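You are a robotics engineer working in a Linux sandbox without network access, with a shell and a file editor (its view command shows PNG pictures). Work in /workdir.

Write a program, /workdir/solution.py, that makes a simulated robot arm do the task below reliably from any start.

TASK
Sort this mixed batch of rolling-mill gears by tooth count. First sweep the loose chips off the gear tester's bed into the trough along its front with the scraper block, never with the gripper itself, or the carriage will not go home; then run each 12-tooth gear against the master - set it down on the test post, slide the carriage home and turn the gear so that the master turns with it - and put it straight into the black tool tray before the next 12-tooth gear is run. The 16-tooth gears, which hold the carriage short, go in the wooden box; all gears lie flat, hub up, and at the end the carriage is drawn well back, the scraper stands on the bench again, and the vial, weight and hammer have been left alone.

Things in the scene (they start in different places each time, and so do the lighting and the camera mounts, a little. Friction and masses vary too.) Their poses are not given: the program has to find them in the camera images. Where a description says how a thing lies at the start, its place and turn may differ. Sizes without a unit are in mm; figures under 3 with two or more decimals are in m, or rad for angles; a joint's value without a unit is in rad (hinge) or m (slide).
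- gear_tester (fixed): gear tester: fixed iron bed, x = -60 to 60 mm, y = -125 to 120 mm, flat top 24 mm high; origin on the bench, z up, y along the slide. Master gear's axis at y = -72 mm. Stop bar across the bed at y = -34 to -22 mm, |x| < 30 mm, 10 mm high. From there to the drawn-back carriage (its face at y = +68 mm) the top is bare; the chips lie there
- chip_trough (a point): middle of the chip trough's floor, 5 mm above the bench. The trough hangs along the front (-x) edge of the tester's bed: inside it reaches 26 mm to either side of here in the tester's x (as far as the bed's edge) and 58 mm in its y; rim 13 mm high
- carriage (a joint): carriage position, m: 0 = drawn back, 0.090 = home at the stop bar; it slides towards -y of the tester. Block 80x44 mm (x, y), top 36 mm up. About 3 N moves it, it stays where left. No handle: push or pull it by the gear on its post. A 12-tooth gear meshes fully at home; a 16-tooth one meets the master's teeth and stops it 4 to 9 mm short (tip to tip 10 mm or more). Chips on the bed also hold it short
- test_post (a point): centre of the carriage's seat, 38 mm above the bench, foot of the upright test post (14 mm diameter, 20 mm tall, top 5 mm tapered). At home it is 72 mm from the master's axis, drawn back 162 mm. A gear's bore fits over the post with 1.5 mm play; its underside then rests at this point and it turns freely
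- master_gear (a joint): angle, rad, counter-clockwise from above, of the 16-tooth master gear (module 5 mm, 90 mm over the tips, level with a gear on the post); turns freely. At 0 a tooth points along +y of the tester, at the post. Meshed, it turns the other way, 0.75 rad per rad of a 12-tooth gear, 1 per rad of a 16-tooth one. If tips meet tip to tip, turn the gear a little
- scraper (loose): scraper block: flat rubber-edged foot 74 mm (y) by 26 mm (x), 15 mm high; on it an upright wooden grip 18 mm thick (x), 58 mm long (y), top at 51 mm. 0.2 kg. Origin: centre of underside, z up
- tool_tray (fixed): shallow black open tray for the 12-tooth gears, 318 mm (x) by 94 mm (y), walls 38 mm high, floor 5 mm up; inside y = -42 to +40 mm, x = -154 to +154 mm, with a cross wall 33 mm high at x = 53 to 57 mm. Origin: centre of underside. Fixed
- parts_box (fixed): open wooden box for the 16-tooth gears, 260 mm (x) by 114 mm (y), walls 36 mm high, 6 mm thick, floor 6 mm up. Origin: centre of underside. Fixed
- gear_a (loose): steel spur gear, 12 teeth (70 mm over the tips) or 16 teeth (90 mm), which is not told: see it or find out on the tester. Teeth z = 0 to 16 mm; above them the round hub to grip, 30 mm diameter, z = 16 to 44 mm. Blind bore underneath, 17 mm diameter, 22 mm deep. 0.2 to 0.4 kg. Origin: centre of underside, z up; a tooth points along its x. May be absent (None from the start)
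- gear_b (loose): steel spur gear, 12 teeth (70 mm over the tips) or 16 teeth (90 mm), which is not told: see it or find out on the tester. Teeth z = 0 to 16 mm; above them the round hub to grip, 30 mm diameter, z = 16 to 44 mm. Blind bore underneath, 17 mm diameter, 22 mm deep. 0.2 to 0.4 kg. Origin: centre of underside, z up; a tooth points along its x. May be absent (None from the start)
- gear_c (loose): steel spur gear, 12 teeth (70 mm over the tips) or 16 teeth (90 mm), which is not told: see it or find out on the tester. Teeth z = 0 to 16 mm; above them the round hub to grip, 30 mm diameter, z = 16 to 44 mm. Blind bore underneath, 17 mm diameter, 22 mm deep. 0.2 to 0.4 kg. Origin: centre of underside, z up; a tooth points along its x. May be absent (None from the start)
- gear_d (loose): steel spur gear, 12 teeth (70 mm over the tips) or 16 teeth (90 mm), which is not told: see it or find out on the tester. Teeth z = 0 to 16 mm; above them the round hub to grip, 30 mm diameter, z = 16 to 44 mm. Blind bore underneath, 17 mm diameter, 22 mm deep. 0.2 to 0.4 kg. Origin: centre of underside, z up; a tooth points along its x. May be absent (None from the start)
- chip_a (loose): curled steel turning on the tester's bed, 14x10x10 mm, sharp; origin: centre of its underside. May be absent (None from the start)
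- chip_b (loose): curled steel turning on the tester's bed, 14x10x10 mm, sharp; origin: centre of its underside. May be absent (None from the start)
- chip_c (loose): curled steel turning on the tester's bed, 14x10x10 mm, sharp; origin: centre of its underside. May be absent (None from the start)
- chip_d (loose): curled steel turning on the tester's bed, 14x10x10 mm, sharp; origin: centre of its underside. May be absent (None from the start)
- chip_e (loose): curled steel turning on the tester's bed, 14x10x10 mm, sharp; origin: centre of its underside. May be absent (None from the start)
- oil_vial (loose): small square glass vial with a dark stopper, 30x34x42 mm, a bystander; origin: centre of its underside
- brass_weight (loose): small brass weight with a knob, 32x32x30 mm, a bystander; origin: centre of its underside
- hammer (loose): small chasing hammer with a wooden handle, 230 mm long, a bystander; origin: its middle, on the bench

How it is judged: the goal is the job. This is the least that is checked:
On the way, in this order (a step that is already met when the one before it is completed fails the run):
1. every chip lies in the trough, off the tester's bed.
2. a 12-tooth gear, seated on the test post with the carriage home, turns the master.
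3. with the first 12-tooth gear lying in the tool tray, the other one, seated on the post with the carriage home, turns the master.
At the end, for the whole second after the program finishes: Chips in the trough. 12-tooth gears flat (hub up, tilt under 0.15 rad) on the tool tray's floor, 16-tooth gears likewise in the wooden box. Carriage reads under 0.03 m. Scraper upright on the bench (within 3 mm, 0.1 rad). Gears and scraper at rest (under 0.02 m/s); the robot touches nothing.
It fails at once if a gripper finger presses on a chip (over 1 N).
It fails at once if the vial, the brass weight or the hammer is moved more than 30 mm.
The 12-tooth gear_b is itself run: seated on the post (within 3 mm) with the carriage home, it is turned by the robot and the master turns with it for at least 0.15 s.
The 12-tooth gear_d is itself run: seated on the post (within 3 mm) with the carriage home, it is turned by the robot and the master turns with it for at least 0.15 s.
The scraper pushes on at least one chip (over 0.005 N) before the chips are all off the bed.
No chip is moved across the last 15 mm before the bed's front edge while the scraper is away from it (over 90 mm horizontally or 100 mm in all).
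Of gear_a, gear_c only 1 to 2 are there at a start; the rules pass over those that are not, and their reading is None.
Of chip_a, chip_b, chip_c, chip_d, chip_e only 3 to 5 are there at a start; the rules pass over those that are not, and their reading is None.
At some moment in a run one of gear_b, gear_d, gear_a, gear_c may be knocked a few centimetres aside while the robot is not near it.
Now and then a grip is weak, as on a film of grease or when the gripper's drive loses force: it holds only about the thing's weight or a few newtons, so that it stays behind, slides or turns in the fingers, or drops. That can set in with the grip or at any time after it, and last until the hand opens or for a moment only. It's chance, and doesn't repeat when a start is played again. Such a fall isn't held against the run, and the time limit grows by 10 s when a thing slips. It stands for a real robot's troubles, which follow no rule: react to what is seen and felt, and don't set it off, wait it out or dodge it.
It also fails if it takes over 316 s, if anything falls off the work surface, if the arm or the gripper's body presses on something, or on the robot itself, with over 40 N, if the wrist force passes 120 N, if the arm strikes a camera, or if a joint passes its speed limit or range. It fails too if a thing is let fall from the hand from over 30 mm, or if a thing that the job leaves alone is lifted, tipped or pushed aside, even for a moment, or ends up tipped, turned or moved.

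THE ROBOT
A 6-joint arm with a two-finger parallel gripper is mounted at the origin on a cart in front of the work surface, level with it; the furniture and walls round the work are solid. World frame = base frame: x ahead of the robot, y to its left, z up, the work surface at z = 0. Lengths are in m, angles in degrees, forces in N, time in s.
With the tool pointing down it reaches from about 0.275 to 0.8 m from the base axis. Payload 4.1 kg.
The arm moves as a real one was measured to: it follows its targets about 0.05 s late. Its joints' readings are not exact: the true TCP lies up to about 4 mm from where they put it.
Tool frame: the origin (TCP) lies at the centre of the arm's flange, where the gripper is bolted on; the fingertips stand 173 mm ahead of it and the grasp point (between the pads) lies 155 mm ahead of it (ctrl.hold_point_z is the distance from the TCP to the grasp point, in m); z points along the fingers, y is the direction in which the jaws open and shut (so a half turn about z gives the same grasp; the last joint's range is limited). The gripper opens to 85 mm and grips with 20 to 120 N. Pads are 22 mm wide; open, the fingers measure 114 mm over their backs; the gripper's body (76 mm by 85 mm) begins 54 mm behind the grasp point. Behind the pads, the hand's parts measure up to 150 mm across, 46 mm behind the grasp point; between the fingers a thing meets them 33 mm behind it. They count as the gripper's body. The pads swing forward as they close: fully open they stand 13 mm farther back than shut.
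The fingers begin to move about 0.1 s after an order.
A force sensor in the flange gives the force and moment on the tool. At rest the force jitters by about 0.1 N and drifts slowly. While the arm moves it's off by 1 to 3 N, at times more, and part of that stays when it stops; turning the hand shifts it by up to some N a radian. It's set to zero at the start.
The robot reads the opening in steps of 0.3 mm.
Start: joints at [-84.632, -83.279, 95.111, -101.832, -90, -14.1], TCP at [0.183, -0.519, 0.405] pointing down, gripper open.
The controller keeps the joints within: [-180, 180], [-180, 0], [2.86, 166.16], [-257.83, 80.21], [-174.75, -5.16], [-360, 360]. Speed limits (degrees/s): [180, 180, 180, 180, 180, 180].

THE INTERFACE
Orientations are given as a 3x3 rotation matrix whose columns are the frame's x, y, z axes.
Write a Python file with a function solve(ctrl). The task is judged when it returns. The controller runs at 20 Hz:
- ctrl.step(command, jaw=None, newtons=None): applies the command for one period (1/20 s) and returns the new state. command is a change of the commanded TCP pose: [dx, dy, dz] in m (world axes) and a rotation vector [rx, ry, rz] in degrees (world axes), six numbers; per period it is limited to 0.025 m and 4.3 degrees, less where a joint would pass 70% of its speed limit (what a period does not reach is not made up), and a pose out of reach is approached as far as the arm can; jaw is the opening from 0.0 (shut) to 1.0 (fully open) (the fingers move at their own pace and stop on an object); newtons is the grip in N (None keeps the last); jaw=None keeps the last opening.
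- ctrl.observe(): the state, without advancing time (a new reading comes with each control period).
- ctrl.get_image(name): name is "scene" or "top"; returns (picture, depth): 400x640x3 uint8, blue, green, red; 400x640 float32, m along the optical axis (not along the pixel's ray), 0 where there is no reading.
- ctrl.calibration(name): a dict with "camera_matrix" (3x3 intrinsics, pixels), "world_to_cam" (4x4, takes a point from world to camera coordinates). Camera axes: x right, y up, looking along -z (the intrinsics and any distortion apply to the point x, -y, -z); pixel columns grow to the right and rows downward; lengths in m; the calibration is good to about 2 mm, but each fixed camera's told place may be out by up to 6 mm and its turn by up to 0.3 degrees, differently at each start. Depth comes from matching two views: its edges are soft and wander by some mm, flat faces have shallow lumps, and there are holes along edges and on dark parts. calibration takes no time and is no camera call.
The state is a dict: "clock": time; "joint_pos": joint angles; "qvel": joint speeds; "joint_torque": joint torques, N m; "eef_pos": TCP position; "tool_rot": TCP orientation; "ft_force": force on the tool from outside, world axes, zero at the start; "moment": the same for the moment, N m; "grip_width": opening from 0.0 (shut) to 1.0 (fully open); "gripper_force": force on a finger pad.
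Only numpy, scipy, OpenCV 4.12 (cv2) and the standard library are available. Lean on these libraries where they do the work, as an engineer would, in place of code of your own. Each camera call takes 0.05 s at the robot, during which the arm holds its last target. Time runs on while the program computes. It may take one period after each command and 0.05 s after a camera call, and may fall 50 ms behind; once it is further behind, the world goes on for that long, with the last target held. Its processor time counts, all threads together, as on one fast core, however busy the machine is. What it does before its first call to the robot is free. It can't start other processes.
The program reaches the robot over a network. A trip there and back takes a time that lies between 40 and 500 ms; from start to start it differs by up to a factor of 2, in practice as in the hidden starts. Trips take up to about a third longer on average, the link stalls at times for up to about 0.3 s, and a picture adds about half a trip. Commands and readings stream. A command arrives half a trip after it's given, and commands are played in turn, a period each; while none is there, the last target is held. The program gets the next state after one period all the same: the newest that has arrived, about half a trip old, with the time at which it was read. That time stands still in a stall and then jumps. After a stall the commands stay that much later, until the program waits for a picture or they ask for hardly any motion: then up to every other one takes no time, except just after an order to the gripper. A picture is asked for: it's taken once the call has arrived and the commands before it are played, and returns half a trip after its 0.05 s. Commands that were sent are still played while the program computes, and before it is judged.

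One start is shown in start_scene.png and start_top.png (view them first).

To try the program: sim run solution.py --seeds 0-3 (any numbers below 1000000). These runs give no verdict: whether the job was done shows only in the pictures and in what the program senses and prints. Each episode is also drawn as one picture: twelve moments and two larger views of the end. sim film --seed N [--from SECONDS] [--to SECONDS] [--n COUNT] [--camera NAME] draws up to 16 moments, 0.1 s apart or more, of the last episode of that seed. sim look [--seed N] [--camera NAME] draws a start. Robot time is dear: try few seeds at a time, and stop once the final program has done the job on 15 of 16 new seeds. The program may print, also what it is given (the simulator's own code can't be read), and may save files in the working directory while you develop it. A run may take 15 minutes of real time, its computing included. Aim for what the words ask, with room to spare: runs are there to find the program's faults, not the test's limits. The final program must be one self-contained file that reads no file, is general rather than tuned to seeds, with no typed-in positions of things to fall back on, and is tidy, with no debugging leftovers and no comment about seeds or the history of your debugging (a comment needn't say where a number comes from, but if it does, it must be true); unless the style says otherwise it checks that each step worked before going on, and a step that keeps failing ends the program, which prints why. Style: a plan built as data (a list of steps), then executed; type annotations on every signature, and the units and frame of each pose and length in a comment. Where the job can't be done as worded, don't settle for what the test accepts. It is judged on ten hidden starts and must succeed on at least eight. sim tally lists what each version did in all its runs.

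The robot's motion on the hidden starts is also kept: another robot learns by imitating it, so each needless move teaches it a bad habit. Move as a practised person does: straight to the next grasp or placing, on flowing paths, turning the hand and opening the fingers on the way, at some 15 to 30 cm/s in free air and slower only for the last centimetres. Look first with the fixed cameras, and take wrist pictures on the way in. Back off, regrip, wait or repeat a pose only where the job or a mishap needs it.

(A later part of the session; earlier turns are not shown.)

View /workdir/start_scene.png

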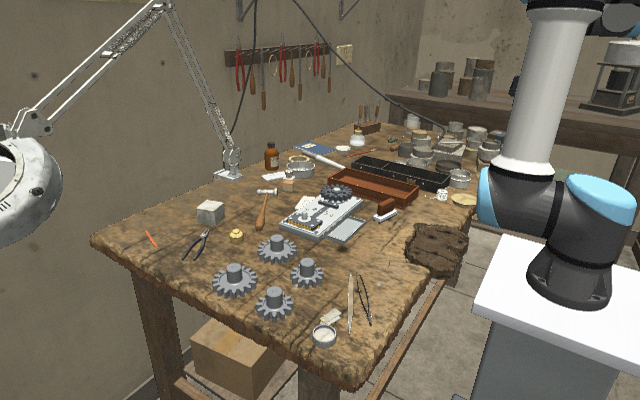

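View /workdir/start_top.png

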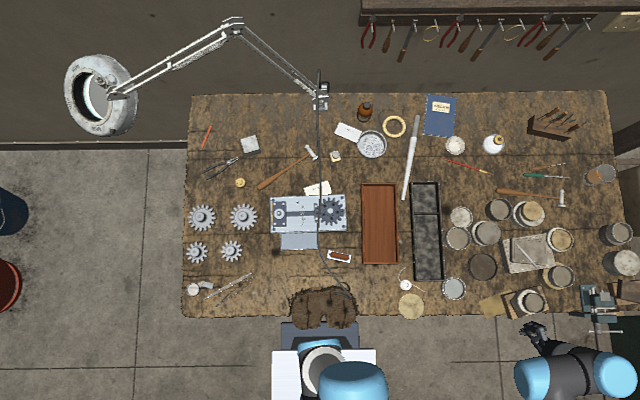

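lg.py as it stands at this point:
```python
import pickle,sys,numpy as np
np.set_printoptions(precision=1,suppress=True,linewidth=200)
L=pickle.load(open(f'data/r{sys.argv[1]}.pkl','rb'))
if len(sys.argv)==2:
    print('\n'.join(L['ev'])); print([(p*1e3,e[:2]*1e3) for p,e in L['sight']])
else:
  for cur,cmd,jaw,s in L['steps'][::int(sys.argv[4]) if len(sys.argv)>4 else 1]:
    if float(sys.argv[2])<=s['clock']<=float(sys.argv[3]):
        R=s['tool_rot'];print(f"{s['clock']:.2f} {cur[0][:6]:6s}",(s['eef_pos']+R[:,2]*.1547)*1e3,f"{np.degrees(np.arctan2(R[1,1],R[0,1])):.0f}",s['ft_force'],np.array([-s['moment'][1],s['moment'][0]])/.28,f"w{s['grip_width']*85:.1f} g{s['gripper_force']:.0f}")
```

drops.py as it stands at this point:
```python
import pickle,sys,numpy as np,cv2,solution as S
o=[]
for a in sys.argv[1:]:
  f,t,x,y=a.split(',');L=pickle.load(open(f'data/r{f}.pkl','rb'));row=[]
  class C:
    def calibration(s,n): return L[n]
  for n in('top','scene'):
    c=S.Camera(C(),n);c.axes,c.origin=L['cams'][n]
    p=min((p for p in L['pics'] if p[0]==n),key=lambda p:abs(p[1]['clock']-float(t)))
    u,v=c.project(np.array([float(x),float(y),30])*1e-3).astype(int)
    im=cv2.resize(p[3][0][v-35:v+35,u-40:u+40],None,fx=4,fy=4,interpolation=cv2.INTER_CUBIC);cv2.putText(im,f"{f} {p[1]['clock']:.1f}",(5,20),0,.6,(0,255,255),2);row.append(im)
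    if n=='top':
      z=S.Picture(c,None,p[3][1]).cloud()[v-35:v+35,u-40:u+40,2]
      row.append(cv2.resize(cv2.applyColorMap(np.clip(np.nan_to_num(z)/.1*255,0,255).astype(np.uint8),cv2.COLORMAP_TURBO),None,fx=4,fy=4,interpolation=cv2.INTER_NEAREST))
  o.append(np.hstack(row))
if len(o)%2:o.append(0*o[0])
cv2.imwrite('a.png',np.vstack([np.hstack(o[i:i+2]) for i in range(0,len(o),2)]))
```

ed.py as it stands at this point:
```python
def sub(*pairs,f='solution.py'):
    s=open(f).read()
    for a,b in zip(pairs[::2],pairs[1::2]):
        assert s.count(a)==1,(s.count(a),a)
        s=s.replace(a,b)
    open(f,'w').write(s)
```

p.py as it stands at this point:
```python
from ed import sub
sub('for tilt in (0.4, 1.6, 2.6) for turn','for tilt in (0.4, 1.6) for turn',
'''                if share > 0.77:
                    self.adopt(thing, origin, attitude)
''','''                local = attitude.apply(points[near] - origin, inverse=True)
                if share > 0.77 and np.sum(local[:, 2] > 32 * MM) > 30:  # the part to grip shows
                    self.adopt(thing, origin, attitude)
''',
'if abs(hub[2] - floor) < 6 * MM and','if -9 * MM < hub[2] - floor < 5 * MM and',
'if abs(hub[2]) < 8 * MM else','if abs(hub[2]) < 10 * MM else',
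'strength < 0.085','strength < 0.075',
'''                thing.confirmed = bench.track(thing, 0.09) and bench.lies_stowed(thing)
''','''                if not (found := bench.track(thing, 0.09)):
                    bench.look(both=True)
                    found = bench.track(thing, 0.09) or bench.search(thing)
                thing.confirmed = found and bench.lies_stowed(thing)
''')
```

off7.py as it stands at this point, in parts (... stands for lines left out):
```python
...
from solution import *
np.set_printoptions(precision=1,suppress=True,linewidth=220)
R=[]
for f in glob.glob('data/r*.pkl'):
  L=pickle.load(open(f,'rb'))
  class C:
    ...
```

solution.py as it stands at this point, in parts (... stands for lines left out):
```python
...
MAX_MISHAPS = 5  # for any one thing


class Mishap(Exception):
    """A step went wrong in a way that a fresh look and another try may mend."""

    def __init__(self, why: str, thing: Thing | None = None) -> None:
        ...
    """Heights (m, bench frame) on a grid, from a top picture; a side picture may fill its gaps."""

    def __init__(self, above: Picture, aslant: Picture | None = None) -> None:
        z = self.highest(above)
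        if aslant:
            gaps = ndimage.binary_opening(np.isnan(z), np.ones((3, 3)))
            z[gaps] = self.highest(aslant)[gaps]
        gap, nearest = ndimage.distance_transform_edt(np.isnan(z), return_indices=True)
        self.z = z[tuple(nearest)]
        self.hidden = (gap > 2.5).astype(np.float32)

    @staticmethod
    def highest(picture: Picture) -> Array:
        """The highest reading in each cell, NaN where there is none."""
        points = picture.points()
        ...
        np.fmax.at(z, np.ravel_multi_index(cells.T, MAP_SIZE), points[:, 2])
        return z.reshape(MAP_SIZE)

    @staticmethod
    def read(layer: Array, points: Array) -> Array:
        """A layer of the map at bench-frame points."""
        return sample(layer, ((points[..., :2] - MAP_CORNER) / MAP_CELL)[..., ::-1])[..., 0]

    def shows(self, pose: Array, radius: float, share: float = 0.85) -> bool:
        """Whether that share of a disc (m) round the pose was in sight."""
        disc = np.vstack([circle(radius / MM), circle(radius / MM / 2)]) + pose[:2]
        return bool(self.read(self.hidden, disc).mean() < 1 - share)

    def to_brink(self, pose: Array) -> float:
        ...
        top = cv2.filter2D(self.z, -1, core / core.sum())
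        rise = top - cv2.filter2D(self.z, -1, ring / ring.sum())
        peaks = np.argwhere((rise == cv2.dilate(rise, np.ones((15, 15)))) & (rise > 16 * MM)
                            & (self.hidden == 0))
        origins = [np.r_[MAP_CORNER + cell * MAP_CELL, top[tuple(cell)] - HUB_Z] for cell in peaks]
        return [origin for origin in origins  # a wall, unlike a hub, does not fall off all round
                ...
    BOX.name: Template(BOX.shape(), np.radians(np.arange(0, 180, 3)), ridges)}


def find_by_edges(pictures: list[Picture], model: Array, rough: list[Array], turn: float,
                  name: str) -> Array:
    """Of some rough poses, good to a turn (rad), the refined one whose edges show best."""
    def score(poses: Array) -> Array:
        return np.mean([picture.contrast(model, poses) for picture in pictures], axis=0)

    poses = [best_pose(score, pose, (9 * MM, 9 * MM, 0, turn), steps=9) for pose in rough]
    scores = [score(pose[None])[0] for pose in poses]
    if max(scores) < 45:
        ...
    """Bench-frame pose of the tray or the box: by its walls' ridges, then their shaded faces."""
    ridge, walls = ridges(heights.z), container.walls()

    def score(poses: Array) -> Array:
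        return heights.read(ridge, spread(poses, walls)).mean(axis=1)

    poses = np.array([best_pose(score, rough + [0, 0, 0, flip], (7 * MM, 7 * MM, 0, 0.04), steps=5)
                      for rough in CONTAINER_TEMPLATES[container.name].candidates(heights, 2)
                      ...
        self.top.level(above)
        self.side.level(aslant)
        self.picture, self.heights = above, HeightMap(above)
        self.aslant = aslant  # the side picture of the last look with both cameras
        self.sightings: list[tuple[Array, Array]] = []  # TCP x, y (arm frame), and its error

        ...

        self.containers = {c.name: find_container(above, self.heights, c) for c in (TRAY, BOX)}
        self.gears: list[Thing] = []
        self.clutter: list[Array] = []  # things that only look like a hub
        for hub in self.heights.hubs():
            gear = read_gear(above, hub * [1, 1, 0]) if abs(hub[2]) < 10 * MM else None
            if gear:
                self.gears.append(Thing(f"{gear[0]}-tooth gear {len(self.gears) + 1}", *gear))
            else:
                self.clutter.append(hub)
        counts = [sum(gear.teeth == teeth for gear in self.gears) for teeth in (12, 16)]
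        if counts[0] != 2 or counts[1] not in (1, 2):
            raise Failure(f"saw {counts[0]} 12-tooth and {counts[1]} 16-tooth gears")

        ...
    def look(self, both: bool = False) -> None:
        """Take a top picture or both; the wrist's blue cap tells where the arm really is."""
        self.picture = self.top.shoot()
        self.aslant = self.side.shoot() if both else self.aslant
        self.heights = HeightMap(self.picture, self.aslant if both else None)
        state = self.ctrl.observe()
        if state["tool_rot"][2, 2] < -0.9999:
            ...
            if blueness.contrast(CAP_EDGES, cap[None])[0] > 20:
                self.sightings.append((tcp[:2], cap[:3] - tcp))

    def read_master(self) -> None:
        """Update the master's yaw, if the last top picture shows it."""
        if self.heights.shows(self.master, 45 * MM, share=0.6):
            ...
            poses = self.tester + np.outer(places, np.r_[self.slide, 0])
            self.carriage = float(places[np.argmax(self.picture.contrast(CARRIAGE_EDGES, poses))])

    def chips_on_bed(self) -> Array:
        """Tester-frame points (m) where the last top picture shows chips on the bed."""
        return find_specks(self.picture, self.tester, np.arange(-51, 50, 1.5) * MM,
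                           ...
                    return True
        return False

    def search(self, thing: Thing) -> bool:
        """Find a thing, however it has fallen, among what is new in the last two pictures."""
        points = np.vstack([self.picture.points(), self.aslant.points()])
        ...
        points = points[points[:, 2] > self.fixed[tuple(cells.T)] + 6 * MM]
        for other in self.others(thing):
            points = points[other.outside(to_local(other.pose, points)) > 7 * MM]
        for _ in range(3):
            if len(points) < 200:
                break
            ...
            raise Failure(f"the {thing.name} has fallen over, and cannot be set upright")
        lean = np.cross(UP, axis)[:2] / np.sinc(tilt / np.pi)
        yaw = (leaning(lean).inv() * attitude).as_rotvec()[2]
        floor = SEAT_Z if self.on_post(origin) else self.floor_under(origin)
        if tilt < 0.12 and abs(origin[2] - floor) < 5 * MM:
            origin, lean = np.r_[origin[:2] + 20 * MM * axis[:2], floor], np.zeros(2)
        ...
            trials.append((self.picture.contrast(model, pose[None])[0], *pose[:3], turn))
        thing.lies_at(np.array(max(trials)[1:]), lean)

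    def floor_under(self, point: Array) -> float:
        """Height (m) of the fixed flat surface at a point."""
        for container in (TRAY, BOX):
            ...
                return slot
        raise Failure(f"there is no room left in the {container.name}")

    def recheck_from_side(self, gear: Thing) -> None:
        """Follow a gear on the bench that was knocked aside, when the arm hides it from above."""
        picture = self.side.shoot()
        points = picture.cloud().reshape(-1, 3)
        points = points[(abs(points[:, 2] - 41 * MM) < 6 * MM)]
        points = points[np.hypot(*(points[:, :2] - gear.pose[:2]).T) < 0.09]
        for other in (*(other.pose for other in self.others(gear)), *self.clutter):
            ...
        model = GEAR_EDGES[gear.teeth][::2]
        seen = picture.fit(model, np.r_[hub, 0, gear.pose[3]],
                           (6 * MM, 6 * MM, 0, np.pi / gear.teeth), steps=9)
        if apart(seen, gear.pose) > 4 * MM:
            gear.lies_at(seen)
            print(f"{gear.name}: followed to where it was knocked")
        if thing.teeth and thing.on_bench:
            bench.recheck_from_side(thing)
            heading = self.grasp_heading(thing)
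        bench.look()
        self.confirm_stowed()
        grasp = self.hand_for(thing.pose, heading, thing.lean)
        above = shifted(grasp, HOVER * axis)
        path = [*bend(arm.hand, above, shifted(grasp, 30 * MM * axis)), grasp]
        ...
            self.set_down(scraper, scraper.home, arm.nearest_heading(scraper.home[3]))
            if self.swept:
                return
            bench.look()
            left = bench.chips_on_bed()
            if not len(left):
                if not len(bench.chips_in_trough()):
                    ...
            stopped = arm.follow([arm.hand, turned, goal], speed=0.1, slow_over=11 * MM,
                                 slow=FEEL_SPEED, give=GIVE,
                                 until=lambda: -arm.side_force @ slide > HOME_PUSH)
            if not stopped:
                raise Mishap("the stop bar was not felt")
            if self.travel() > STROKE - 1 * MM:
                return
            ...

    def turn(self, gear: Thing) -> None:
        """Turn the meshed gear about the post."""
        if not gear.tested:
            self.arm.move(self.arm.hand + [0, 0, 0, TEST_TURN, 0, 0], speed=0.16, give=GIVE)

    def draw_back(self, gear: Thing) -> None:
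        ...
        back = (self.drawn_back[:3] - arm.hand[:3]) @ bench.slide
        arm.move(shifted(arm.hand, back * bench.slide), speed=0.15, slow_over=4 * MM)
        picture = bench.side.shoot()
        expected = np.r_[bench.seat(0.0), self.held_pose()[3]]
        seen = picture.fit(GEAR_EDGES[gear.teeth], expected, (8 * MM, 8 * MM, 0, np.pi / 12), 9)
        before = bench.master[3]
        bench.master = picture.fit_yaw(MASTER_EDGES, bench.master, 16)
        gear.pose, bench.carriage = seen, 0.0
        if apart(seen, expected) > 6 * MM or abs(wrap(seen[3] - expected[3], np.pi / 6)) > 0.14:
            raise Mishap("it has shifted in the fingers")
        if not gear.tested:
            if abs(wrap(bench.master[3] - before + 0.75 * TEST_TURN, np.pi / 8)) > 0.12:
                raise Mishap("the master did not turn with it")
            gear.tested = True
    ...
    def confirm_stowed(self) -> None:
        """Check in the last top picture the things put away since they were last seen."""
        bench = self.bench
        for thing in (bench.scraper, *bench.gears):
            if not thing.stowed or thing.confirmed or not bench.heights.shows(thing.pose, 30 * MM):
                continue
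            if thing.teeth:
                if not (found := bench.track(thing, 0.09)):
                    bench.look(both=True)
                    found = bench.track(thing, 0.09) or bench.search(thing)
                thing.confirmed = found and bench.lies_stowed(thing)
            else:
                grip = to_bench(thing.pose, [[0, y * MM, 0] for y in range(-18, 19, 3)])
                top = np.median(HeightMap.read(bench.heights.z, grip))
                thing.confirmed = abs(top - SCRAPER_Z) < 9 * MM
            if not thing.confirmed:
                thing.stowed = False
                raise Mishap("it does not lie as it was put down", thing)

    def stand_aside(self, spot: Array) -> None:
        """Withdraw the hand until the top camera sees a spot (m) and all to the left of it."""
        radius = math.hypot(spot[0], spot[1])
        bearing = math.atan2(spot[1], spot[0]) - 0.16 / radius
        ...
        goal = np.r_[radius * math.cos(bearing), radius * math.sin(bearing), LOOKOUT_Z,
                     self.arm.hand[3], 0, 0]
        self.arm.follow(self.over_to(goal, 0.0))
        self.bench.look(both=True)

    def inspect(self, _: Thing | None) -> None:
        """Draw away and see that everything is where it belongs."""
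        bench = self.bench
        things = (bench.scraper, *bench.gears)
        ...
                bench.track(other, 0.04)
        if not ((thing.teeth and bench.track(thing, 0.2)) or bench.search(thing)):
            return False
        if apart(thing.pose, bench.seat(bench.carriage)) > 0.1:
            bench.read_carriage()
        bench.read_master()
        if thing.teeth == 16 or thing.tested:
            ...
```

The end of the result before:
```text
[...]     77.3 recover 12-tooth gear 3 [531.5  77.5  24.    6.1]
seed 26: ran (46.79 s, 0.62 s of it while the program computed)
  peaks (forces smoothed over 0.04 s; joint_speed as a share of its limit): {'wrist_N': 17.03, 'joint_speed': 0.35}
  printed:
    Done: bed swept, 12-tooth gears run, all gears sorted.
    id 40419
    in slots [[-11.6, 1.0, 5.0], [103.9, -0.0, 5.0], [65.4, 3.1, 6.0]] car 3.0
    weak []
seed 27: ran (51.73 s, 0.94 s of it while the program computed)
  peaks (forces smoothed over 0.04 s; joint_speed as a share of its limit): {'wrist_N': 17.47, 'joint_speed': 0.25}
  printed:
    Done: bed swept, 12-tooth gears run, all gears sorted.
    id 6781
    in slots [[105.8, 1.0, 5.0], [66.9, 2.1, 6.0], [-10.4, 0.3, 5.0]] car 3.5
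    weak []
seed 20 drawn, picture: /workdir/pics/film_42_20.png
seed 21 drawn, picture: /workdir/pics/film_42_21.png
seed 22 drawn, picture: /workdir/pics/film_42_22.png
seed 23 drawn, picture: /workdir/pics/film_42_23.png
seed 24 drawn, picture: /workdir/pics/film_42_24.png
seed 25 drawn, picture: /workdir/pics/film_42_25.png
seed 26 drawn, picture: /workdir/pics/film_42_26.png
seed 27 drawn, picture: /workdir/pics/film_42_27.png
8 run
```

```bash
cd /workdir; python3 lg.py 52387 | tail -8;  python3 lg.py 52387 35.8 38 2; echo; python3 lg.py 29196 | sed -n 13,32p; python3 lg.py 29196 47.4 52 3; echo; python3 lg.py 9761 | sed -n 12,24p;  python3 lg.py 9761 42 46.5 3; echo; python3 lg.py 426 | sed -n 10,20p;  python3 lg.py 426 28.4 31.6 3; python3 drops.py 29196,43.4,500,200 29196,51.3,540,100 29196,53.5,540,80 9761,37.7,600,200 9761,48.2,560,100 426,31,560,110 426,33.2,560,110 52387,33.5,540,190
```

View /workdir/a.png

```text
18.6 slide_home 12-tooth gear 1 [426.8 365.8   0.   -1.8] trav 92.8 F [ 3.5 14.6]
19.9 turn 12-tooth gear 1 [426.8 365.8   0.   -1.8] trav 92.2 F [0.7 0.4]
20.9 draw_back 12-tooth gear 1 [553.4 138.6  38.  -52.6] trav 1.1 F [-1.9 -2.5]
24.1 stow 12-tooth gear 1 [ 648.3 -328.9    5.   -37.9]
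28.9 pick 16-tooth gear 3 [625.9 346.1   0.    4. ]
32.3 stow 16-tooth gear 3 [ 483. -178.    6.    4.]
37.3 pick 12-tooth gear 2 [548.8 146.7   0.  -32. ]
[(array([433.9, -55.9]), array([-1.5,  5.6])), (array([435.4, -61.5]), array([-1.5,  5.6])), (array([428.3, 360.2]), array([-2.6,  7.9])), (array([ 650. , -334.8]), array([0.7, 3.7])), (array([627.9, 339.3]), array([-0.4,  8.6])), (array([ 484.2, -183.4]), array([-0.4,  4.9])), (array([573.1, 195.6]), array([-1.1,  6.7]))]
35.86 pick   [565.3 177.   87.4] -129 [ 0.1 -1.8  0.8] [ 0. -0.] w50.1 g0
35.96 pick   [564.1 173.9  87.1] -125 [ 0.2 -1.4  0.2] [ 0. -0.] w50.1 g0
36.06 pick   [562.8 170.9  86.8] -121 [ 0.4 -0.9  0.4] [0.  0.1] w50.1 g0
36.16 pick   [561.5 167.8  86.4] -117 [ 1.  -1.7 -0.2] [ 0. -0.] w50.1 g0
36.26 pick   [560.3 164.8  86. ] -113 [ 1.  -2.  -0.2] [-0.  -0.1] w50.1 g0
36.36 pick   [559.  161.7  85.5] -109 [ 1.2 -1.7 -0.2] [ 0.1 -0. ] w50.1 g0
36.46 pick   [557.7 158.7  84.8] -105 [ 1.2 -2.3  0.1] [ 0. -0.] w50.1 g0
36.56 pick   [556.5 155.6  84. ] -101 [ 1.5 -2.  -0.2] [ 0.1 -0.1] w50.1 g0
36.66 pick   [555.2 152.6  83. ] -97 [ 1.4 -2.9 -0.3] [ 0.1 -0. ] w50.1 g0
36.76 pick   [553.9 149.5  81.8] -93 [ 2.  -3.  -0.7] [ 0.1 -0.1] w50.1 g0
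36.86 pick   [552.7 146.5  80.2] -89 [ 1.8 -3.1  0.2] [ 0.  -0.1] w50.1 g0
36.96 pick   [551.5 143.5  77.8] -85 [ 1.7 -3.2  0.6] [ 0.1 -0.1] w50.1 g0
37.06 pick   [550.4 140.9  73.9] -81 [ 2.4 -3.6  1.5] [ 0.  -0.2] w50.1 g0
37.16 pick   [550.2 140.   65.2] -80 [ 2.9 -4.1  1.6] [-0.  -0.1] w50.1 g0
37.26 pick   [550.4 139.9  53.3] -80 [-8.9 -4.4 51.4] [-8.6 -5.6] w50.1 g27

33.5 draw_back 12-tooth gear 3 [545.6 115.3  38.  -41.9] trav 1.2 F [-2.4 -2.6]
36.7 stow 12-tooth gear 3 [ 632.5 -328.1    5.   -25.8]
41.2 pick 12-tooth gear 1 [463.7 236.6   0.  -10.6]
41.6 seat 12-tooth gear 1 [463.7 236.6   0.  -10.6] trav -120.7 F [-0.2 -0.5]
43.4 recover 12-tooth gear 1 [463.1 236.1   0.  -10.8]
46.3 pick 12-tooth gear 1 [463.1 236.1   0.  -10.8]
48.7 seat 12-tooth gear 1 [463.1 236.1   0.  -10.8] trav 88.0 F [ 0.2 -0. ]
49.6 slide_home 12-tooth gear 1 [463.1 236.1   0.  -10.8] trav 94.8 F [ 1.  12.6]
51.0 turn 12-tooth gear 1 [463.1 236.1   0.  -10.8] trav 94.0 F [1.2 1.2]
51.7 draw_back 12-tooth gear 1 [463.1 236.1   0.  -10.8] trav 31.2 F [5. 4.]
53.5 recover 12-tooth gear 1 [542.7  45.   24.    9.5]
56.7 pick 12-tooth gear 1 [542.7  45.   24.    9.5]
57.8 seat 12-tooth gear 1 [542.7  45.   24.    9.5] trav 87.9 F [-1.5  1.9]
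63.3 recover 12-tooth gear 1 [546.1  41.2  24.    2.5]
66.3 pick 12-tooth gear 1 [546.1  41.2  24.    2.5]
67.4 seat 12-tooth gear 1 [546.1  41.2  24.    2.5] trav 87.9 F [-1.9  3.6]
73.0 recover 12-tooth gear 1 [545.   43.9  24.   14.9]
76.1 pick 12-tooth gear 1 [545.   43.9  24.   14.9]
77.8 seat 12-tooth gear 1 [545.   43.9  24.   14.9] trav 87.9 F [-0.3  0.3]
78.8 slide_home 12-tooth gear 1 [545.   43.9  24.   14.9] trav 95.6 F [-0.1 11.4]
47.52 seat   [528.5  80.8 120.1] -131 [ 0.9 -0.3 -2.3] [ 0.1 -0.2] w28.5 g40
47.67 seat   [542.2  46.  116.1] -131 [ 1.7 -2.4 -1.9] [ 0.5 -0.9] w28.5 g40
47.82 seat   [548.7  29.5 106.8] -131 [ 1.  -2.7 -2.3] [ 0.7 -0.9] w28.5 g40
47.97 seat   [548.6  29.4  98.7] -131 [ 0.7 -0.7 -2.4] [ 0.2 -0. ] w28.5 g40
48.12 seat   [548.7  29.5  94.3] -131 [ 0.6 -1.  -2.5] [ 0.2 -0.1] w28.5 g40
48.27 seat   [548.7  29.5  89.8] -131 [ 0.8 -0.9 -2.3] [ 0.2 -0.1] w28.5 g40
48.42 seat   [548.7  29.5  85.3] -131 [ 0.9 -0.8 -2.1] [ 0.2 -0. ] w28.5 g40
48.57 seat   [548.7  29.5  80.9] -131 [ 0.5 -0.8 -2.3] [ 0.2 -0. ] w28.5 g40
48.72 seat   [548.6  29.5  78.1] -131 [ 1.1 -0.9 -2.3] [ 0.2 -0. ] w28.5 g40
48.87 slide_ [548.7  29.4  77.7] -131 [ 0.8 -1.1 -1.8] [0.2 0. ] w28.5 g40
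49.02 slide_ [548.7  28.6  77.8] -131 [ 1.1 -0.7 -2.1] [0.2 0. ] w28.5 g40
49.17 slide_ [548.7  26.9  77.8] -131 [ 1.9  0.1 -2.5] [1.  0.6] w28.5 g40
49.32 slide_ [548.7  25.2  77.8] -131 [ 1.5  0.2 -2.8] [1.  0.6] w28.5 g40
49.47 slide_ [548.7  23.4  77.8] -131 [ 1.1  2.8 -2.2] [0.8 3.2] w28.5 g40
49.62 slide_ [548.7  22.7  77.8] -131 [ 1.7 12.4  0.2] [ 1.  12.6] w28.5 g40
49.77 turn   [548.6  23.4  77.6] -131 [ 2.2  1.5 -2.8] [1.5 2. ] w28.5 g40
49.92 turn   [548.7  23.5  77.6] -133 [ 2.1  2.3 -2.6] [1.6 2.9] w28.5 g40
50.07 turn   [548.6  23.5  77.6] -139 [ 2.1  1.5 -2.5] [1.2 2. ] w28.5 g40
50.22 turn   [548.7  23.4  77.6] -146 [ 2.1  2.  -2.9] [1.9 2.6] w28.5 g40
50.37 turn   [548.7  23.6  77.6] -152 [ 0.9  2.1 -2.5] [1.3 2.4] w28.5 g40
50.52 turn   [548.7  23.5  77.6] -159 [ 0.9  0.6 -2.2] [1.1 0.6] w28.5 g40
50.67 turn   [548.7  23.5  77.7] -165 [ 0.9  1.1 -2.7] [1.2 1. ] w28.5 g40
50.82 turn   [548.7  23.4  77.6] -172 [ 0.9  1.5 -2.6] [1.1 0.9] w28.5 g40
50.97 turn   [548.7  23.5  77.7] -175 [ 0.7  1.5 -2.5] [1.2 1.2] w28.5 g40
51.12 draw_b [548.7  23.8  77.6] -176 [ 0.4  0.5 -3. ] [ 0.8 -0. ] w28.5 g40
51.27 draw_b [548.7  32.1  77.6] -176 [-0.1 -1.9 -2.7] [-0.  -0.7] w28.5 g40
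51.42 draw_b [549.   53.3  77.6] -176 [-1.   0.  -2.5] [-0.  0.] w28.5 g40
51.57 draw_b [549.6  73.5  78.1] -176 [ -9.1 -40.9  25.7] [-10.  -39.2] w28.5 g43
51.72 recove [551.4  85.7  80.1] -176 [ 1.   7.3 12.1] [1.1 5.9] w28.5 g44
51.87 recove [550.   73.3  78.7] -176 [-0.2  1.2  6.6] [-0.   1.4] w28.5 g43

35.4 pick 12-tooth gear 3 [639.4 257.4   0.   13.3]
35.8 seat 12-tooth gear 3 [639.4 257.4   0.   13.3] trav -128.0 F [-0.3 -0.3]
37.7 recover 12-tooth gear 3 [637.9 256.2   0.   14.2]
40.9 pick 12-tooth gear 3 [637.9 256.2   0.   14.2]
43.2 seat 12-tooth gear 3 [637.9 256.2   0.   14.2] trav 74.0 F [-0.  0.]
44.4 slide_home 12-tooth gear 3 [637.9 256.2   0.   14.2] trav 94.4 F [ 2.1 14. ]
45.8 turn 12-tooth gear 3 [637.9 256.2   0.   14.2] trav 93.3 F [1.8 2.9]
46.5 draw_back 12-tooth gear 3 [637.9 256.2   0.   14.2] trav 25.0 F [-20.1 -60. ]
48.2 recover 12-tooth gear 3 [ 536.6   96.6   30.7 -109.9]
51.3 pick 12-tooth gear 3 [ 536.6   96.6   30.7 -109.9]
53.3 seat 12-tooth gear 3 [ 536.6   96.6   30.7 -109.9] trav 74.0 F [ 0. -0.]
54.3 slide_home 12-tooth gear 3 [ 536.6   96.6   30.7 -109.9] trav 93.2 F [ 2.3 15.4]
55.7 turn 12-tooth gear 3 [ 536.6   96.6   30.7 -109.9] trav 91.6 F [1.6 2.9]
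42.10 seat   [556.8 102.5 119.7] -135 [-0.1  0.3 -2.8] [-0.2 -0.3] w28.8 g40
42.25 seat   [540.2  71.8 115. ] -136 [-0.3 -1.3 -2.2] [-0.7 -1. ] w28.8 g40
42.40 seat   [533.9  60.1 104.9] -136 [-0.1 -0.8 -2.2] [-0.2 -0.4] w28.8 g40
42.55 seat   [533.8  60.3  97.9] -136 [ 0.1 -0.5 -2. ] [-0.   0.1] w28.8 g40
42.70 seat   [533.9  60.4  93.5] -136 [-0.2 -0.1 -2.1] [0.  0.1] w28.8 g40
42.85 seat   [533.9  60.4  89. ] -136 [ 0.4 -0.3 -1.9] [-0.   0.1] w28.8 g40
43.00 seat   [533.9  60.4  84.5] -136 [-0.5 -0.3 -1.9] [0. 0.] w28.8 g40
43.15 seat   [533.8  60.4  80.2] -136 [ 0.2  0.1 -2.3] [ 0. -0.] w28.8 g40
43.30 slide_ [533.8  60.4  77.9] -136 [ 0.1 -0.3 -2.1] [0.1 0. ] w28.8 g40
43.45 slide_ [533.7  59.   77.8] -136 [ 0.5  1.1 -2.3] [0.1 0.7] w28.8 g40
43.60 slide_ [532.8  50.1  77.8] -136 [ 0.3 -0.5 -2.1] [-0.1 -0.5] w28.8 g40
43.75 slide_ [532.5  46.3  77.8] -136 [ 0.5  0.1 -2.4] [-0. -0.] w28.8 g40
43.90 slide_ [532.3  44.6  77.8] -136 [ 0.1  0.3 -2.4] [-0.  0.] w28.8 g40
44.05 slide_ [532.2  42.8  77.8] -136 [ 0.9  0.8 -2.7] [0.9 0.5] w28.8 g40
44.20 slide_ [532.   41.1  77.8] -136 [ 1.2  2.5 -2.2] [0.9 2. ] w28.8 g40
44.35 slide_ [532.   40.3  77.9] -136 [ 1.5 12.1 -0.4] [ 1.8 11.7] w28.5 g40
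44.50 turn   [531.9  40.6  77.8] -136 [ 1.3  4.3 -3.5] [1.5 3.9] w28.5 g40
44.65 turn   [531.9  40.9  77.7] -137 [ 1.5  3.4 -2.4] [1.8 3.1] w28.5 g40
44.80 turn   [531.9  40.9  77.7] -142 [ 1.6  2.5 -2.4] [1.4 2.6] w28.5 g40
44.95 turn   [532.   40.9  77.7] -149 [ 1.8  1.5 -2.8] [1.9 2. ] w28.5 g40
45.10 turn   [532.   41.1  77.7] -155 [ 1.1  2.4 -2.5] [1.5 2.8] w28.5 g40
45.25 turn   [532.   41.1  77.7] -162 [ 0.6  2.3 -2.6] [1.3 2. ] w28.5 g40
45.40 turn   [532.1  41.1  77.7] -168 [ 1.2  2.6 -2.7] [1.6 2.4] w28.5 g40
45.55 turn   [532.   41.1  77.7] -175 [ 1.   1.9 -2.7] [1.4 1.9] w28.5 g40
45.70 turn   [532.1  41.1  77.7] -180 [ 1.6  3.7 -3. ] [1.8 2.6] w28.5 g40
45.85 draw_b [532.1  41.3  77.7] 179 [ 1.3  3.2 -2.8] [1.7 2.6] w28.5 g40
46.00 draw_b [532.4  45.1  77.7] 179 [-0.9 -1.1 -2.4] [-0.1 -0.8] w28.5 g40
46.15 draw_b [534.2  63.2  77.7] 179 [-0.5 -0.4 -2.6] [ 0.1 -0.1] w28.5 g40
46.30 draw_b [536.4  85.7  77.7] 179 [-0.1  0.4 -2.6] [0. 0.] w28.5 g40
46.45 draw_b [537.9 104.6  77.9] 179 [-33.8 -69.7  39.4] [-32.6 -64.5] w28.8 g44

31.2 draw_back 12-tooth gear 1 [567.  107.2  38.  -51.1] trav 1.9 F [-0.7 -2.5]
33.2 recover 12-tooth gear 1 [559.3 109.2  38.  -39.4]
36.6 pick 12-tooth gear 1 [559.3 109.2  38.  -39.4]
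36.6 seat 12-tooth gear 1 [559.3 109.2  38.  -39.4] trav 5.7 F [6.3 2. ]
38.2 slide_home 12-tooth gear 1 [559.3 109.2  38.  -39.4] trav 90.1 F [ 3.4 14.8]
39.5 turn 12-tooth gear 1 [559.3 109.2  38.  -39.4] trav 87.8 F [9.6 6.1]
40.5 draw_back 12-tooth gear 1 [563.  111.2  38.  -82.2] trav 3.2 F [ 4.5 -2.5]
43.8 stow 12-tooth gear 1 [ 633.3 -336.8    5.   -75.2]
48.4 pick 12-tooth gear 2 [574.5 244.5   0.   -6.7]
50.6 seat 12-tooth gear 2 [574.5 244.5   0.   -6.7] trav 5.9 F [0.8 0.4]
52.4 slide_home 12-tooth gear 2 [574.5 244.5   0.   -6.7] trav 92.8 F [ 3.3 14.2]
28.46 slide_ [566.4  30.5  78.5] -129 [ 0.2  7.6 -0.8] [2.8 3.1] w28.5 g40
28.61 slide_ [566.5  28.8  78.5] -129 [-0.2  7.7 -0.6] [2.3 3.1] w28.5 g40
28.76 slide_ [566.6  27.1  78.5] -129 [-0.5  8.  -0.3] [2.  3.6] w28.5 g40
28.91 slide_ [566.8  26.2  78.5] -129 [ 1.1 18.1  0.8] [ 4.2 13.7] w28.5 g40
29.06 turn   [566.8  26.9  78.5] -129 [-1.2  6.7 -2.3] [1.6 2.1] w28.5 g40
29.21 turn   [566.9  27.   78.5] -130 [-0.7  5.2 -0.9] [1.6 0.9] w28.5 g40
29.36 turn   [566.9  27.   78.5] -136 [-0.8  4.9 -0.9] [1.6 1.3] w28.5 g40
29.51 turn   [566.9  26.9  78.5] -143 [-0.2  4.  -1.6] [1.2 0.9] w28.5 g40
29.66 turn   [566.9  26.9  78.5] -149 [ 0.6  2.7 -1.4] [1.2 0.9] w28.5 g40
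29.81 turn   [566.9  26.9  78.5] -156 [ 0.8  1.6 -1.2] [1.1 0.5] w28.5 g40
29.96 turn   [566.9  26.9  78.5] -162 [ 0.7  0.3 -1.2] [1.2 0.6] w28.5 g40
30.11 turn   [566.9  26.9  78.5] -169 [ 1.1 -0.5 -1.4] [1.1 0.7] w28.5 g40
30.26 turn   [566.9  26.9  78.5] -173 [ 1.2 -0.2 -0.9] [1.  0.9] w28.5 g40
30.41 draw_b [566.9  27.   78.5] -174 [ 1.  -1.9 -0.7] [ 0.8 -0.3] w28.5 g40
30.56 draw_b [566.8  32.7  78.5] -174 [-0.3 -7.5 -0.1] [-0.1 -5.1] w28.5 g40
30.71 draw_b [566.4  52.4  78.5] -174 [-0.4 -6.7 -0.1] [-0.1 -4.7] w28.5 g40
30.86 draw_b [565.8  75.1  78.5] -174 [-0.5 -7.1 -0.2] [-0.1 -4.7] w28.5 g40
31.01 draw_b [565.3  97.5  78.5] -174 [-0.2 -7.7 -0.3] [-0.3 -4.4] w28.5 g40
31.16 draw_b [564.9 114.   78.5] -174 [-0.3 -4.4  0.6] [-0.6 -2.6] w28.5 g40
31.51 recove [564.8 118.1  78.5] -174 [-0.5 -4.4  0.7] [-0.7 -2.2] w28.5 g40
```

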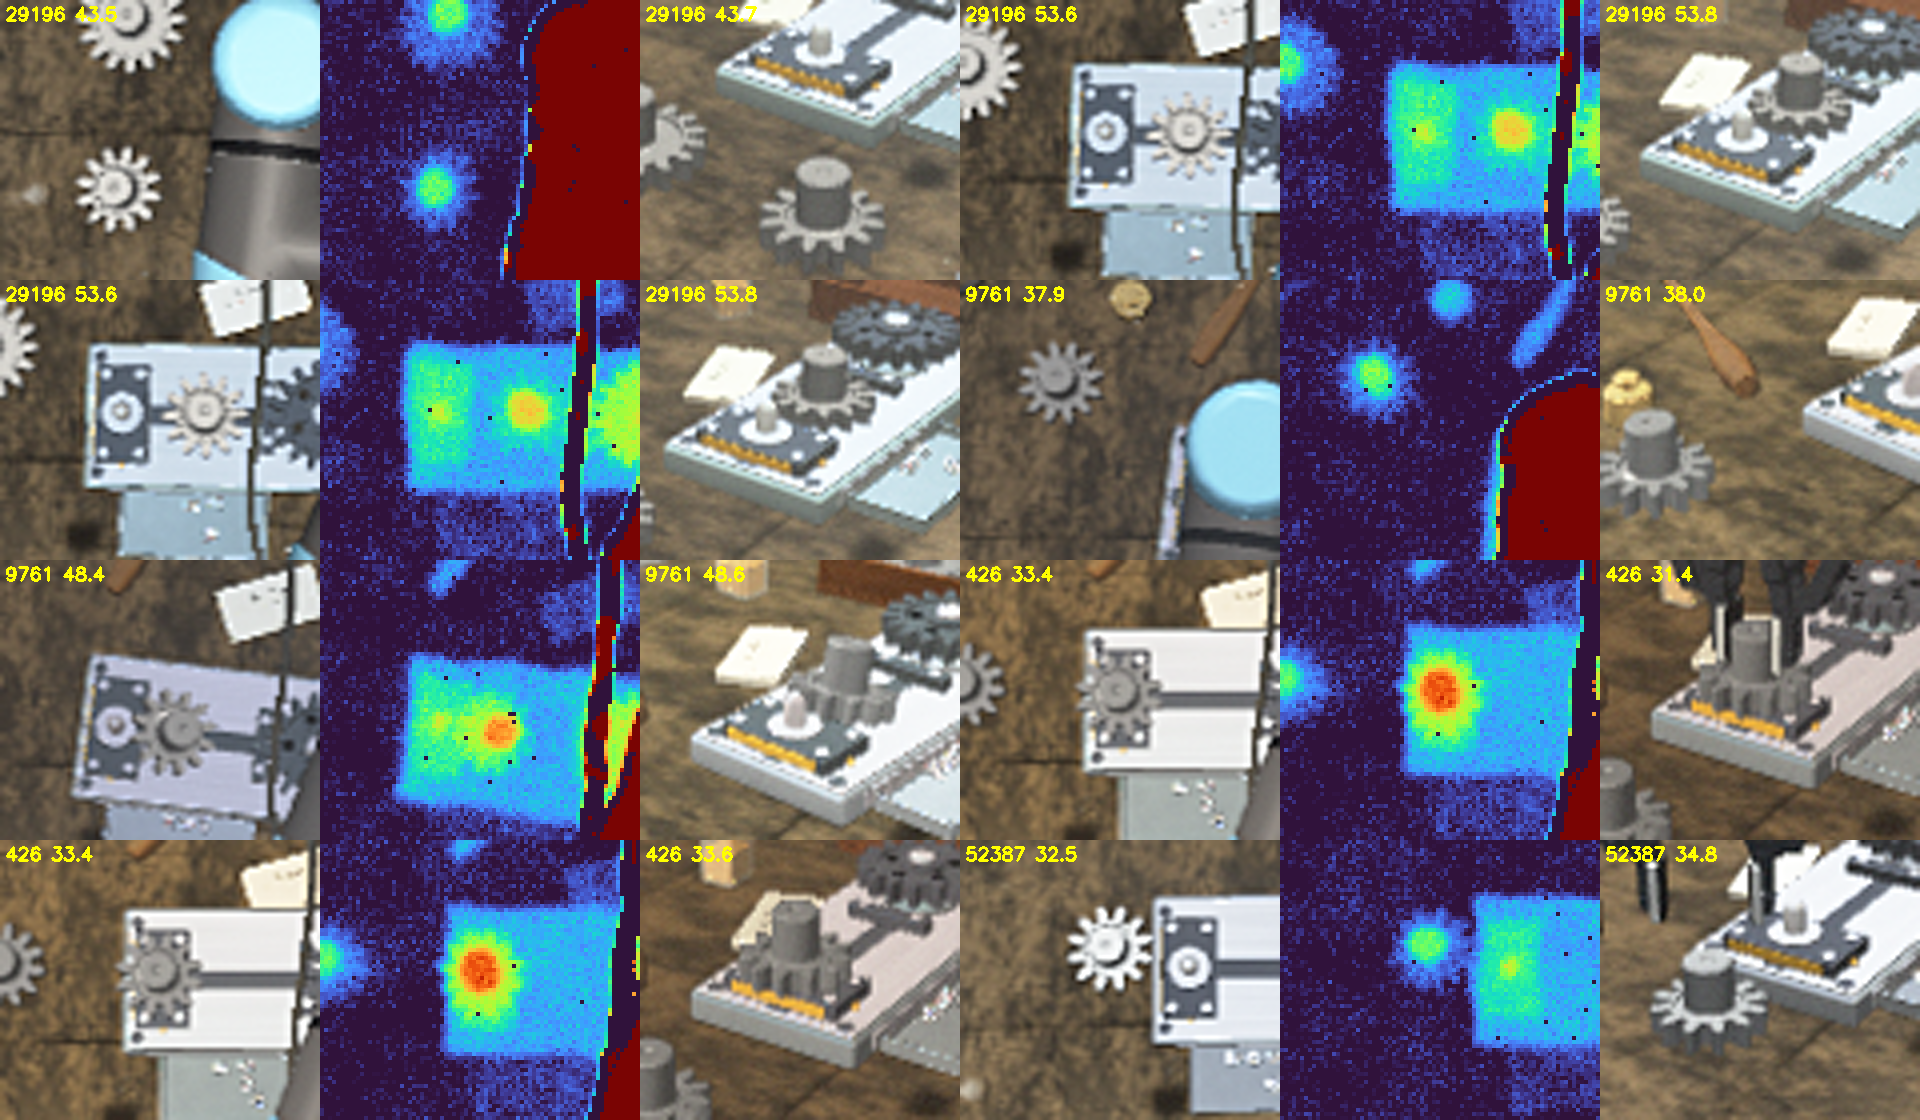

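```bash
cd /workdir; cat > p.py <<'E'
from ed import sub
s=open('solution.py').read()
def between(a,b): 
    i=s.index(a); return s[i:s.index(b,i)]
sub(between('        z = self.highest(above)','    @staticmethod\n    def highest'),
'''        z = self.highest(above)
        self.screened = ndimage.binary_opening(np.isnan(z), np.ones((5, 5)))  # from above
        if aslant:
            z[self.screened] = self.highest(aslant)[self.screened]
        gap, nearest = ndimage.distance_transform_edt(np.isnan(z), return_indices=True)
        self.z = z[tuple(nearest)]
        self.hidden = gap > 2.5  # from every camera used

''',
'return sample(layer, ((points[..., :2] - MAP_CORNER) / MAP_CELL)[..., ::-1])[..., 0]',
'''cells = (points[..., :2] - MAP_CORNER) / MAP_CELL
        return sample(np.asarray(layer, np.float32), cells[..., ::-1])[..., 0]''',
'"""Whether that share of a disc (m) round the pose was in sight."""','"""Whether the top camera saw that share of a disc (m) round the pose."""',
'self.read(self.hidden, disc)','self.read(self.screened, disc)','& (self.hidden == 0))','& ~self.hidden)',
between('    def read_master','    def chips_on_bed'),
'''    def view_of(self, pose: Array, radius: float, share: float) -> Picture | None:
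        """The last top picture if it shows a disc (m) round the pose, else its side picture."""
        return self.picture if self.heights.shows(pose, radius, share) else self.aslant

    def read_master(self) -> None:
        """Update the master's yaw, if the last look shows it."""
        if picture := self.view_of(self.master, 45 * MM, 0.6):
            self.master = picture.fit_yaw(MASTER_EDGES, self.master, 16)

    def read_carriage(self) -> None:
        """Update the bare carriage's position, if the last look shows it clearly."""
        if picture := self.view_of(self.seat(self.carriage), 40 * MM, 0.85):
            places = np.arange(0, STROKE + MM, 0.5 * MM)
            poses = self.tester + np.outer(places, np.r_[self.slide, 0])
            contrast = picture.contrast(CARRIAGE_EDGES, poses)
            clear = contrast.max() > 2.2 * np.median(contrast)
            self.carriage = float(places[np.argmax(contrast)]) if clear else self.carriage

''',
'self.aslant = aslant  # the side picture of the last look with both cameras','self.aslant: Picture | None = None  # the last look\'s side picture, if it took one',
'''self.side.shoot() if both else self.aslant
        self.heights = HeightMap(self.picture, self.aslant if both else None)''','''self.side.shoot() if both else None
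        self.heights = HeightMap(self.picture, self.aslant)''',
between('    def search(self','        for _ in range(3):'),
'''    def unexplained(self, picture: Picture, thing: Thing) -> Array:
        """A picture's points (m) that are neither on what stays put nor on the other things."""
        points = picture.points()
        points = points[points[:, 2] > 8 * MM]
        cells = np.round((points[:, :2] - MAP_CORNER) / MAP_CELL).astype(int)
        points = points[points[:, 2] > self.fixed[tuple(cells.T)] + 6 * MM]
        for other in self.others(thing):
            points = points[other.outside(to_local(other.pose, points)) > 7 * MM]
        return points

    def search(self, thing: Thing) -> bool:
        """Find a thing, however it has fallen, among what is new in a look with both cameras."""
        points = np.vstack([self.unexplained(p, thing) for p in (self.picture, self.aslant)])
''',
between('        floor = SEAT_Z if self.on_post','    def floor_under'),
'''        floor, play = self.floor_under(origin), 3 * MM
        if self.on_post(origin):
            origin, play = self.seat(POST_Y - to_local(self.tester, origin)[1]), 0.5 * MM
            lean = np.zeros(2)
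        elif tilt < 0.12 and abs(origin[2] - floor) < 5 * MM:
            origin, lean = np.r_[origin[:2] + 20 * MM * axis[:2], floor], np.zeros(2)
        trials = []
        for turn in yaw + np.linspace(-1, 1, 15) * (np.pi / thing.teeth if thing.teeth else 0.2):
            model = placed(thing.model, np.array([0, 0, 0, turn]))
            model = leaning(lean).apply(model.reshape(-1, 3)).reshape(-1, 6)
            score = joint_contrast([self.picture, self.aslant], model)
            pose = best_pose(score, np.r_[origin, 0], (play, play, 0, 0), steps=5)
            trials.append((score(pose[None])[0], *pose[:3], turn))
        thing.lies_at(np.array(max(trials)[1:]), lean)

''',
'''def find_by_edges(''','''def joint_contrast(pictures: list[Picture], model: Array) -> Callable[[Array], Array]:
    """A score for poses of an edge model: its mean contrast in several pictures."""
    return lambda poses: np.mean([picture.contrast(model, poses) for picture in pictures], axis=0)


def find_by_edges(''',
'''    def score(poses: Array) -> Array:
        return np.mean([picture.contrast(model, poses) for picture in pictures], axis=0)

''','''    score = joint_contrast(pictures, model)
''',
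between('        points = picture.cloud().reshape(-1, 3)\n','        if apart(seen, gear.pose) > 4'),
'''        points = self.unexplained(picture, gear)
        points = points[(np.hypot(*(points[:, :2] - gear.pose[:2]).T) < 0.13)
                        & (points[:, 2] < HUB_Z + 4 * MM)]
        tops = points[points[:, 2] > HUB_Z - 8 * MM, :2]
        if len(tops) < 25:
            raise Mishap("it is no longer where it was seen")
        crowd = np.linalg.norm(tops[:, None] - tops, axis=-1) < 17 * MM
        hub = tops[crowd[np.argmax(crowd.sum(axis=1))]].mean(axis=0)
        hub += 4 * MM * (hub - self.side.origin[:2]) / apart(hub, self.side.origin)  # its near side
        seen = picture.fit(gear.model[::2], np.r_[hub, 0, gear.pose[3]],
                           (6 * MM, 6 * MM, 0, np.pi / gear.teeth), steps=9)
        local = to_local(seen, points)
        gaps = gear.outside(local[np.hypot(local[:, 0], local[:, 1]) < gear.radius])
        DBG.append((len(tops),len(gaps),np.mean(abs(gaps) < 4 * MM),apart(seen,gear.pose)*1e3))
        if len(gaps) < 150 or np.mean(abs(gaps) < 4 * MM) < 0.7:
            raise Mishap("it no longer lies as it was seen")
''',
'class Mishap(','DBG=[]\nclass Mishap(',
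'''        self.clutter: list[Array] = []  # things that only look like a hub
''','','''            else:
                self.clutter.append(hub)
''','',
'''    def recheck_from_side''','''    def seated_at(self, picture: Picture, gear: Thing) -> float:
        """The carriage position (m), near drawn back, of a seated gear's teeth in a picture."""
        points = to_local(np.r_[self.seat(0.0), self.tester[3]], picture.points())
        points = points[(abs(points[:, 2] - 10 * MM) < 7 * MM)
                        & (np.hypot(points[:, 0], points[:, 1]) < gear.radius + 15 * MM)]
        places = np.arange(-5, 30) * MM
        fits = [np.exp(-(gear.outside(points + [0, place, 0]) / (3 * MM)) ** 2).sum()
                for place in places]
        return float(places[np.argmax(fits)])

    def recheck_from_side''',
between('        expected = np.r_[bench.seat(0.0)','        if not gear.tested:\n            if abs'),
'''        before = bench.master[3]
        bench.master = picture.fit_yaw(MASTER_EDGES, bench.master, 16)
        gear.lies_at(np.r_[bench.seat(0.0), self.held_pose()[3]])
        bench.carriage = 0.0
        if bench.seated_at(picture, gear) > 9 * MM:
            raise Mishap("it has shifted in the fingers")
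''',
'''            if not stopped:
                raise Mishap("the stop bar was not felt")''','''            if not stopped:
                raise Mishap("the stop bar was not felt where it should be")''',
between('        for thing in (bench.scraper, *bench.gears):\n            if not thing.stowed','            if not thing.confirmed:'),
'''        for thing in (bench.scraper, *bench.gears):
            if not thing.stowed or thing.confirmed:
                continue
            if thing.teeth:
                if not bench.heights.shows(thing.pose, 30 * MM):
                    continue
                if not (found := bench.track(thing, 0.09)):
                    bench.look(both=True)
                    found = bench.track(thing, 0.09) or bench.search(thing)
                thing.confirmed = found and bench.lies_stowed(thing)
            else:
                grip = to_bench(thing.pose, [[0, y * MM, 0] for y in range(-18, 19, 3)])
                if HeightMap.read(bench.heights.hidden if bench.aslant else bench.heights.screened,
                                  grip).mean() > 0.3:
                    continue
                top = np.median(HeightMap.read(bench.heights.z, grip))
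                thing.confirmed = abs(top - SCRAPER_Z) < 10 * MM
''',
'''            bench.look()
            self.confirm_stowed()
        bench.read_carriage()''','''            bench.look(both=True)
            self.confirm_stowed()
        if unseen := [thing.name for thing in things if not thing.confirmed]:
            raise Failure(f"could not check the {unseen[0]}")
        bench.read_carriage()''',
'''        if apart(thing.pose, bench.seat(bench.carriage)) > 0.1:
            bench.read_carriage()''','''        if not bench.on_post(thing.pose):
            bench.read_carriage()''',
)
E
python3 p.py
cat > off8.py <<'E'
import pickle,sys,glob,re,numpy as np,cv2
from solution import *
import solution as S
np.set_printoptions(precision=2,suppress=True,linewidth=220)
A=[];CC=[];MS=[];SC=[]
for f in sorted(glob.glob('data/r*.pkl')):
  L=pickle.load(open(f,'rb'))
  class C:
    def calibration(s,n): return L[n]
    def get_image(s,n): s.p=min((p for p in L['pics'] if p[0]==n),key=lambda p:abs(p[1]['clock']-T));return s.p[3]
    def observe(s): return s.p[1]
  T=0;b=Bench(C());G={g.name:g for g in b.gears};seen=set()
  for i,p in enumerate(L['pics']):
    T=p[1]['clock']
    if not p[2]: continue
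    if p[0]=='scene' and p[2][0]=='draw_back':
      pic=b.side.shoot();A.append(round(b.seated_at(pic,G[p[2][1]] if p[2][1] in G and G[p[2][1]].teeth==12 else [g for g in b.gears if g.teeth==12][0])*1e3))
      m0=b.master[3];b.master=pic.fit_yaw(MASTER_EDGES,b.master,16);MS.append(round(wrap(b.master[3]-m0+.75*TEST_TURN,np.pi/8),2))
    if p[0]=='scene' and p[2][0]=='pick' and p[2][1] not in seen and p[2][1]!='scraper':
      seen.add(p[2][1]);g=min(b.gears,key=lambda g:apart(g.pose,p[1]['eef_pos']))
      try: b.recheck_from_side(g)
      except Mishap as e: print(f,T,e,DBG[-1])
    if p[0]=='top' and p[2][0] in('stow','recover','inspect'):
      b.look(p[2][0]!='stow');pic=b.view_of(b.seat(0),.04,.85)
      if pic:
        pl=np.arange(0,.091,.0005);c=pic.contrast(CARRIAGE_EDGES,b.tester+np.outer(pl,np.r_[b.slide,0]));CC.append((pic.camera.name[0],pl[c.argmax()]*1e3,round(c.max()/np.median(c),2)))
      if p[2][0]=='stow':
        b.read_master()
        for g in b.gears: b.track(g,.09)
      if p[2][0]=='inspect':
        grip=to_bench(b.scraper.pose,[[0,y*MM,0] for y in range(-18,19,3)]);SC.append((round(HeightMap.read(b.heights.hidden,grip).mean(),1),round(np.median(HeightMap.read(b.heights.z,grip))*1e3)))
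print('seated',A);print('master',np.array(MS));D=np.array(DBG);print(D.min(0),np.median(D,0),np.sort(D[:,3])[-12:],np.sort(D[:,2])[:6])
for k in 'ts': print(k,[(float(a),float(r)) for n,a,r in sorted(CC,key=lambda x:x[2]) if n==k][:25])
print(np.array(SC).T)
E
python3 off8.py
```

```text
12-tooth gear 3: followed to where it was knocked
data/r45467.pkl 49.6583 it is no longer where it was seen (108, 848, np.float64(0.910377358490566), 0.34546058520236356)
seated [3, 2, 2, 2, 0, -2, 0, 3, 0, 1, 1, 2, 1, 5, 3, 1, 0, 3, 0, 2, 1, 2, 2, 3, 3, 2, -1, 3, 3, 1, 3, 4]
master [ 0.01  0.   -0.01  0.   -0.16 -0.01 -0.   -0.    0.01 -0.03 -0.03  0.01 -0.03 -0.04 -0.02  0.01 -0.01 -0.01 -0.02 -0.05 -0.01 -0.03  0.01 -0.01  0.   -0.01 -0.   -0.02 -0.04 -0.02 -0.   -0.02]
[ 76.   406.     0.87   0.04] [114.   736.5    0.95   0.33] [ 0.52  0.53  0.54  0.56  0.59  0.59  0.65  0.69  0.72  0.72  0.84 54.37] [0.87 0.89 0.89 0.9  0.9  0.91]
t [(16.0, 2.2300000190734863), (3.0, 2.430000066757202), (1.5, 2.569999933242798), (1.5, 3.440000057220459), (1.0, 3.680000066757202), (0.5, 3.7899999618530273), (0.5, 3.819999933242798), (1.5, 3.819999933242798), (0.5, 3.890000104904175), (1.5, 3.940000057220459), (1.5, 3.9600000381469727), (1.5, 3.9700000286102295), (3.5, 4.010000228881836), (3.0, 4.079999923706055), (0.5, 4.150000095367432), (0.5, 4.170000076293945), (3.0, 4.179999828338623), (0.5, 4.190000057220459), (4.0, 4.460000038146973), (4.0, 4.489999771118164), (4.0, 4.519999980926514), (4.0, 4.539999961853027), (4.500000000000001, 4.570000171661377), (4.0, 4.610000133514404), (1.5, 4.619999885559082)]
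s [(1.5, 1.9199999570846558), (4.500000000000001, 2.0), (1.5, 2.259999990463257), (1.5, 2.450000047683716), (0.0, 2.5799999237060547), (1.5, 2.5799999237060547)]
[[ 0.  0.  0.  0.  0.  0.  0.  0.  0.  0.  0.]
 [47. 46. 47. 48. 48. 48. 50. 49. 49. 50. 51.]]
```

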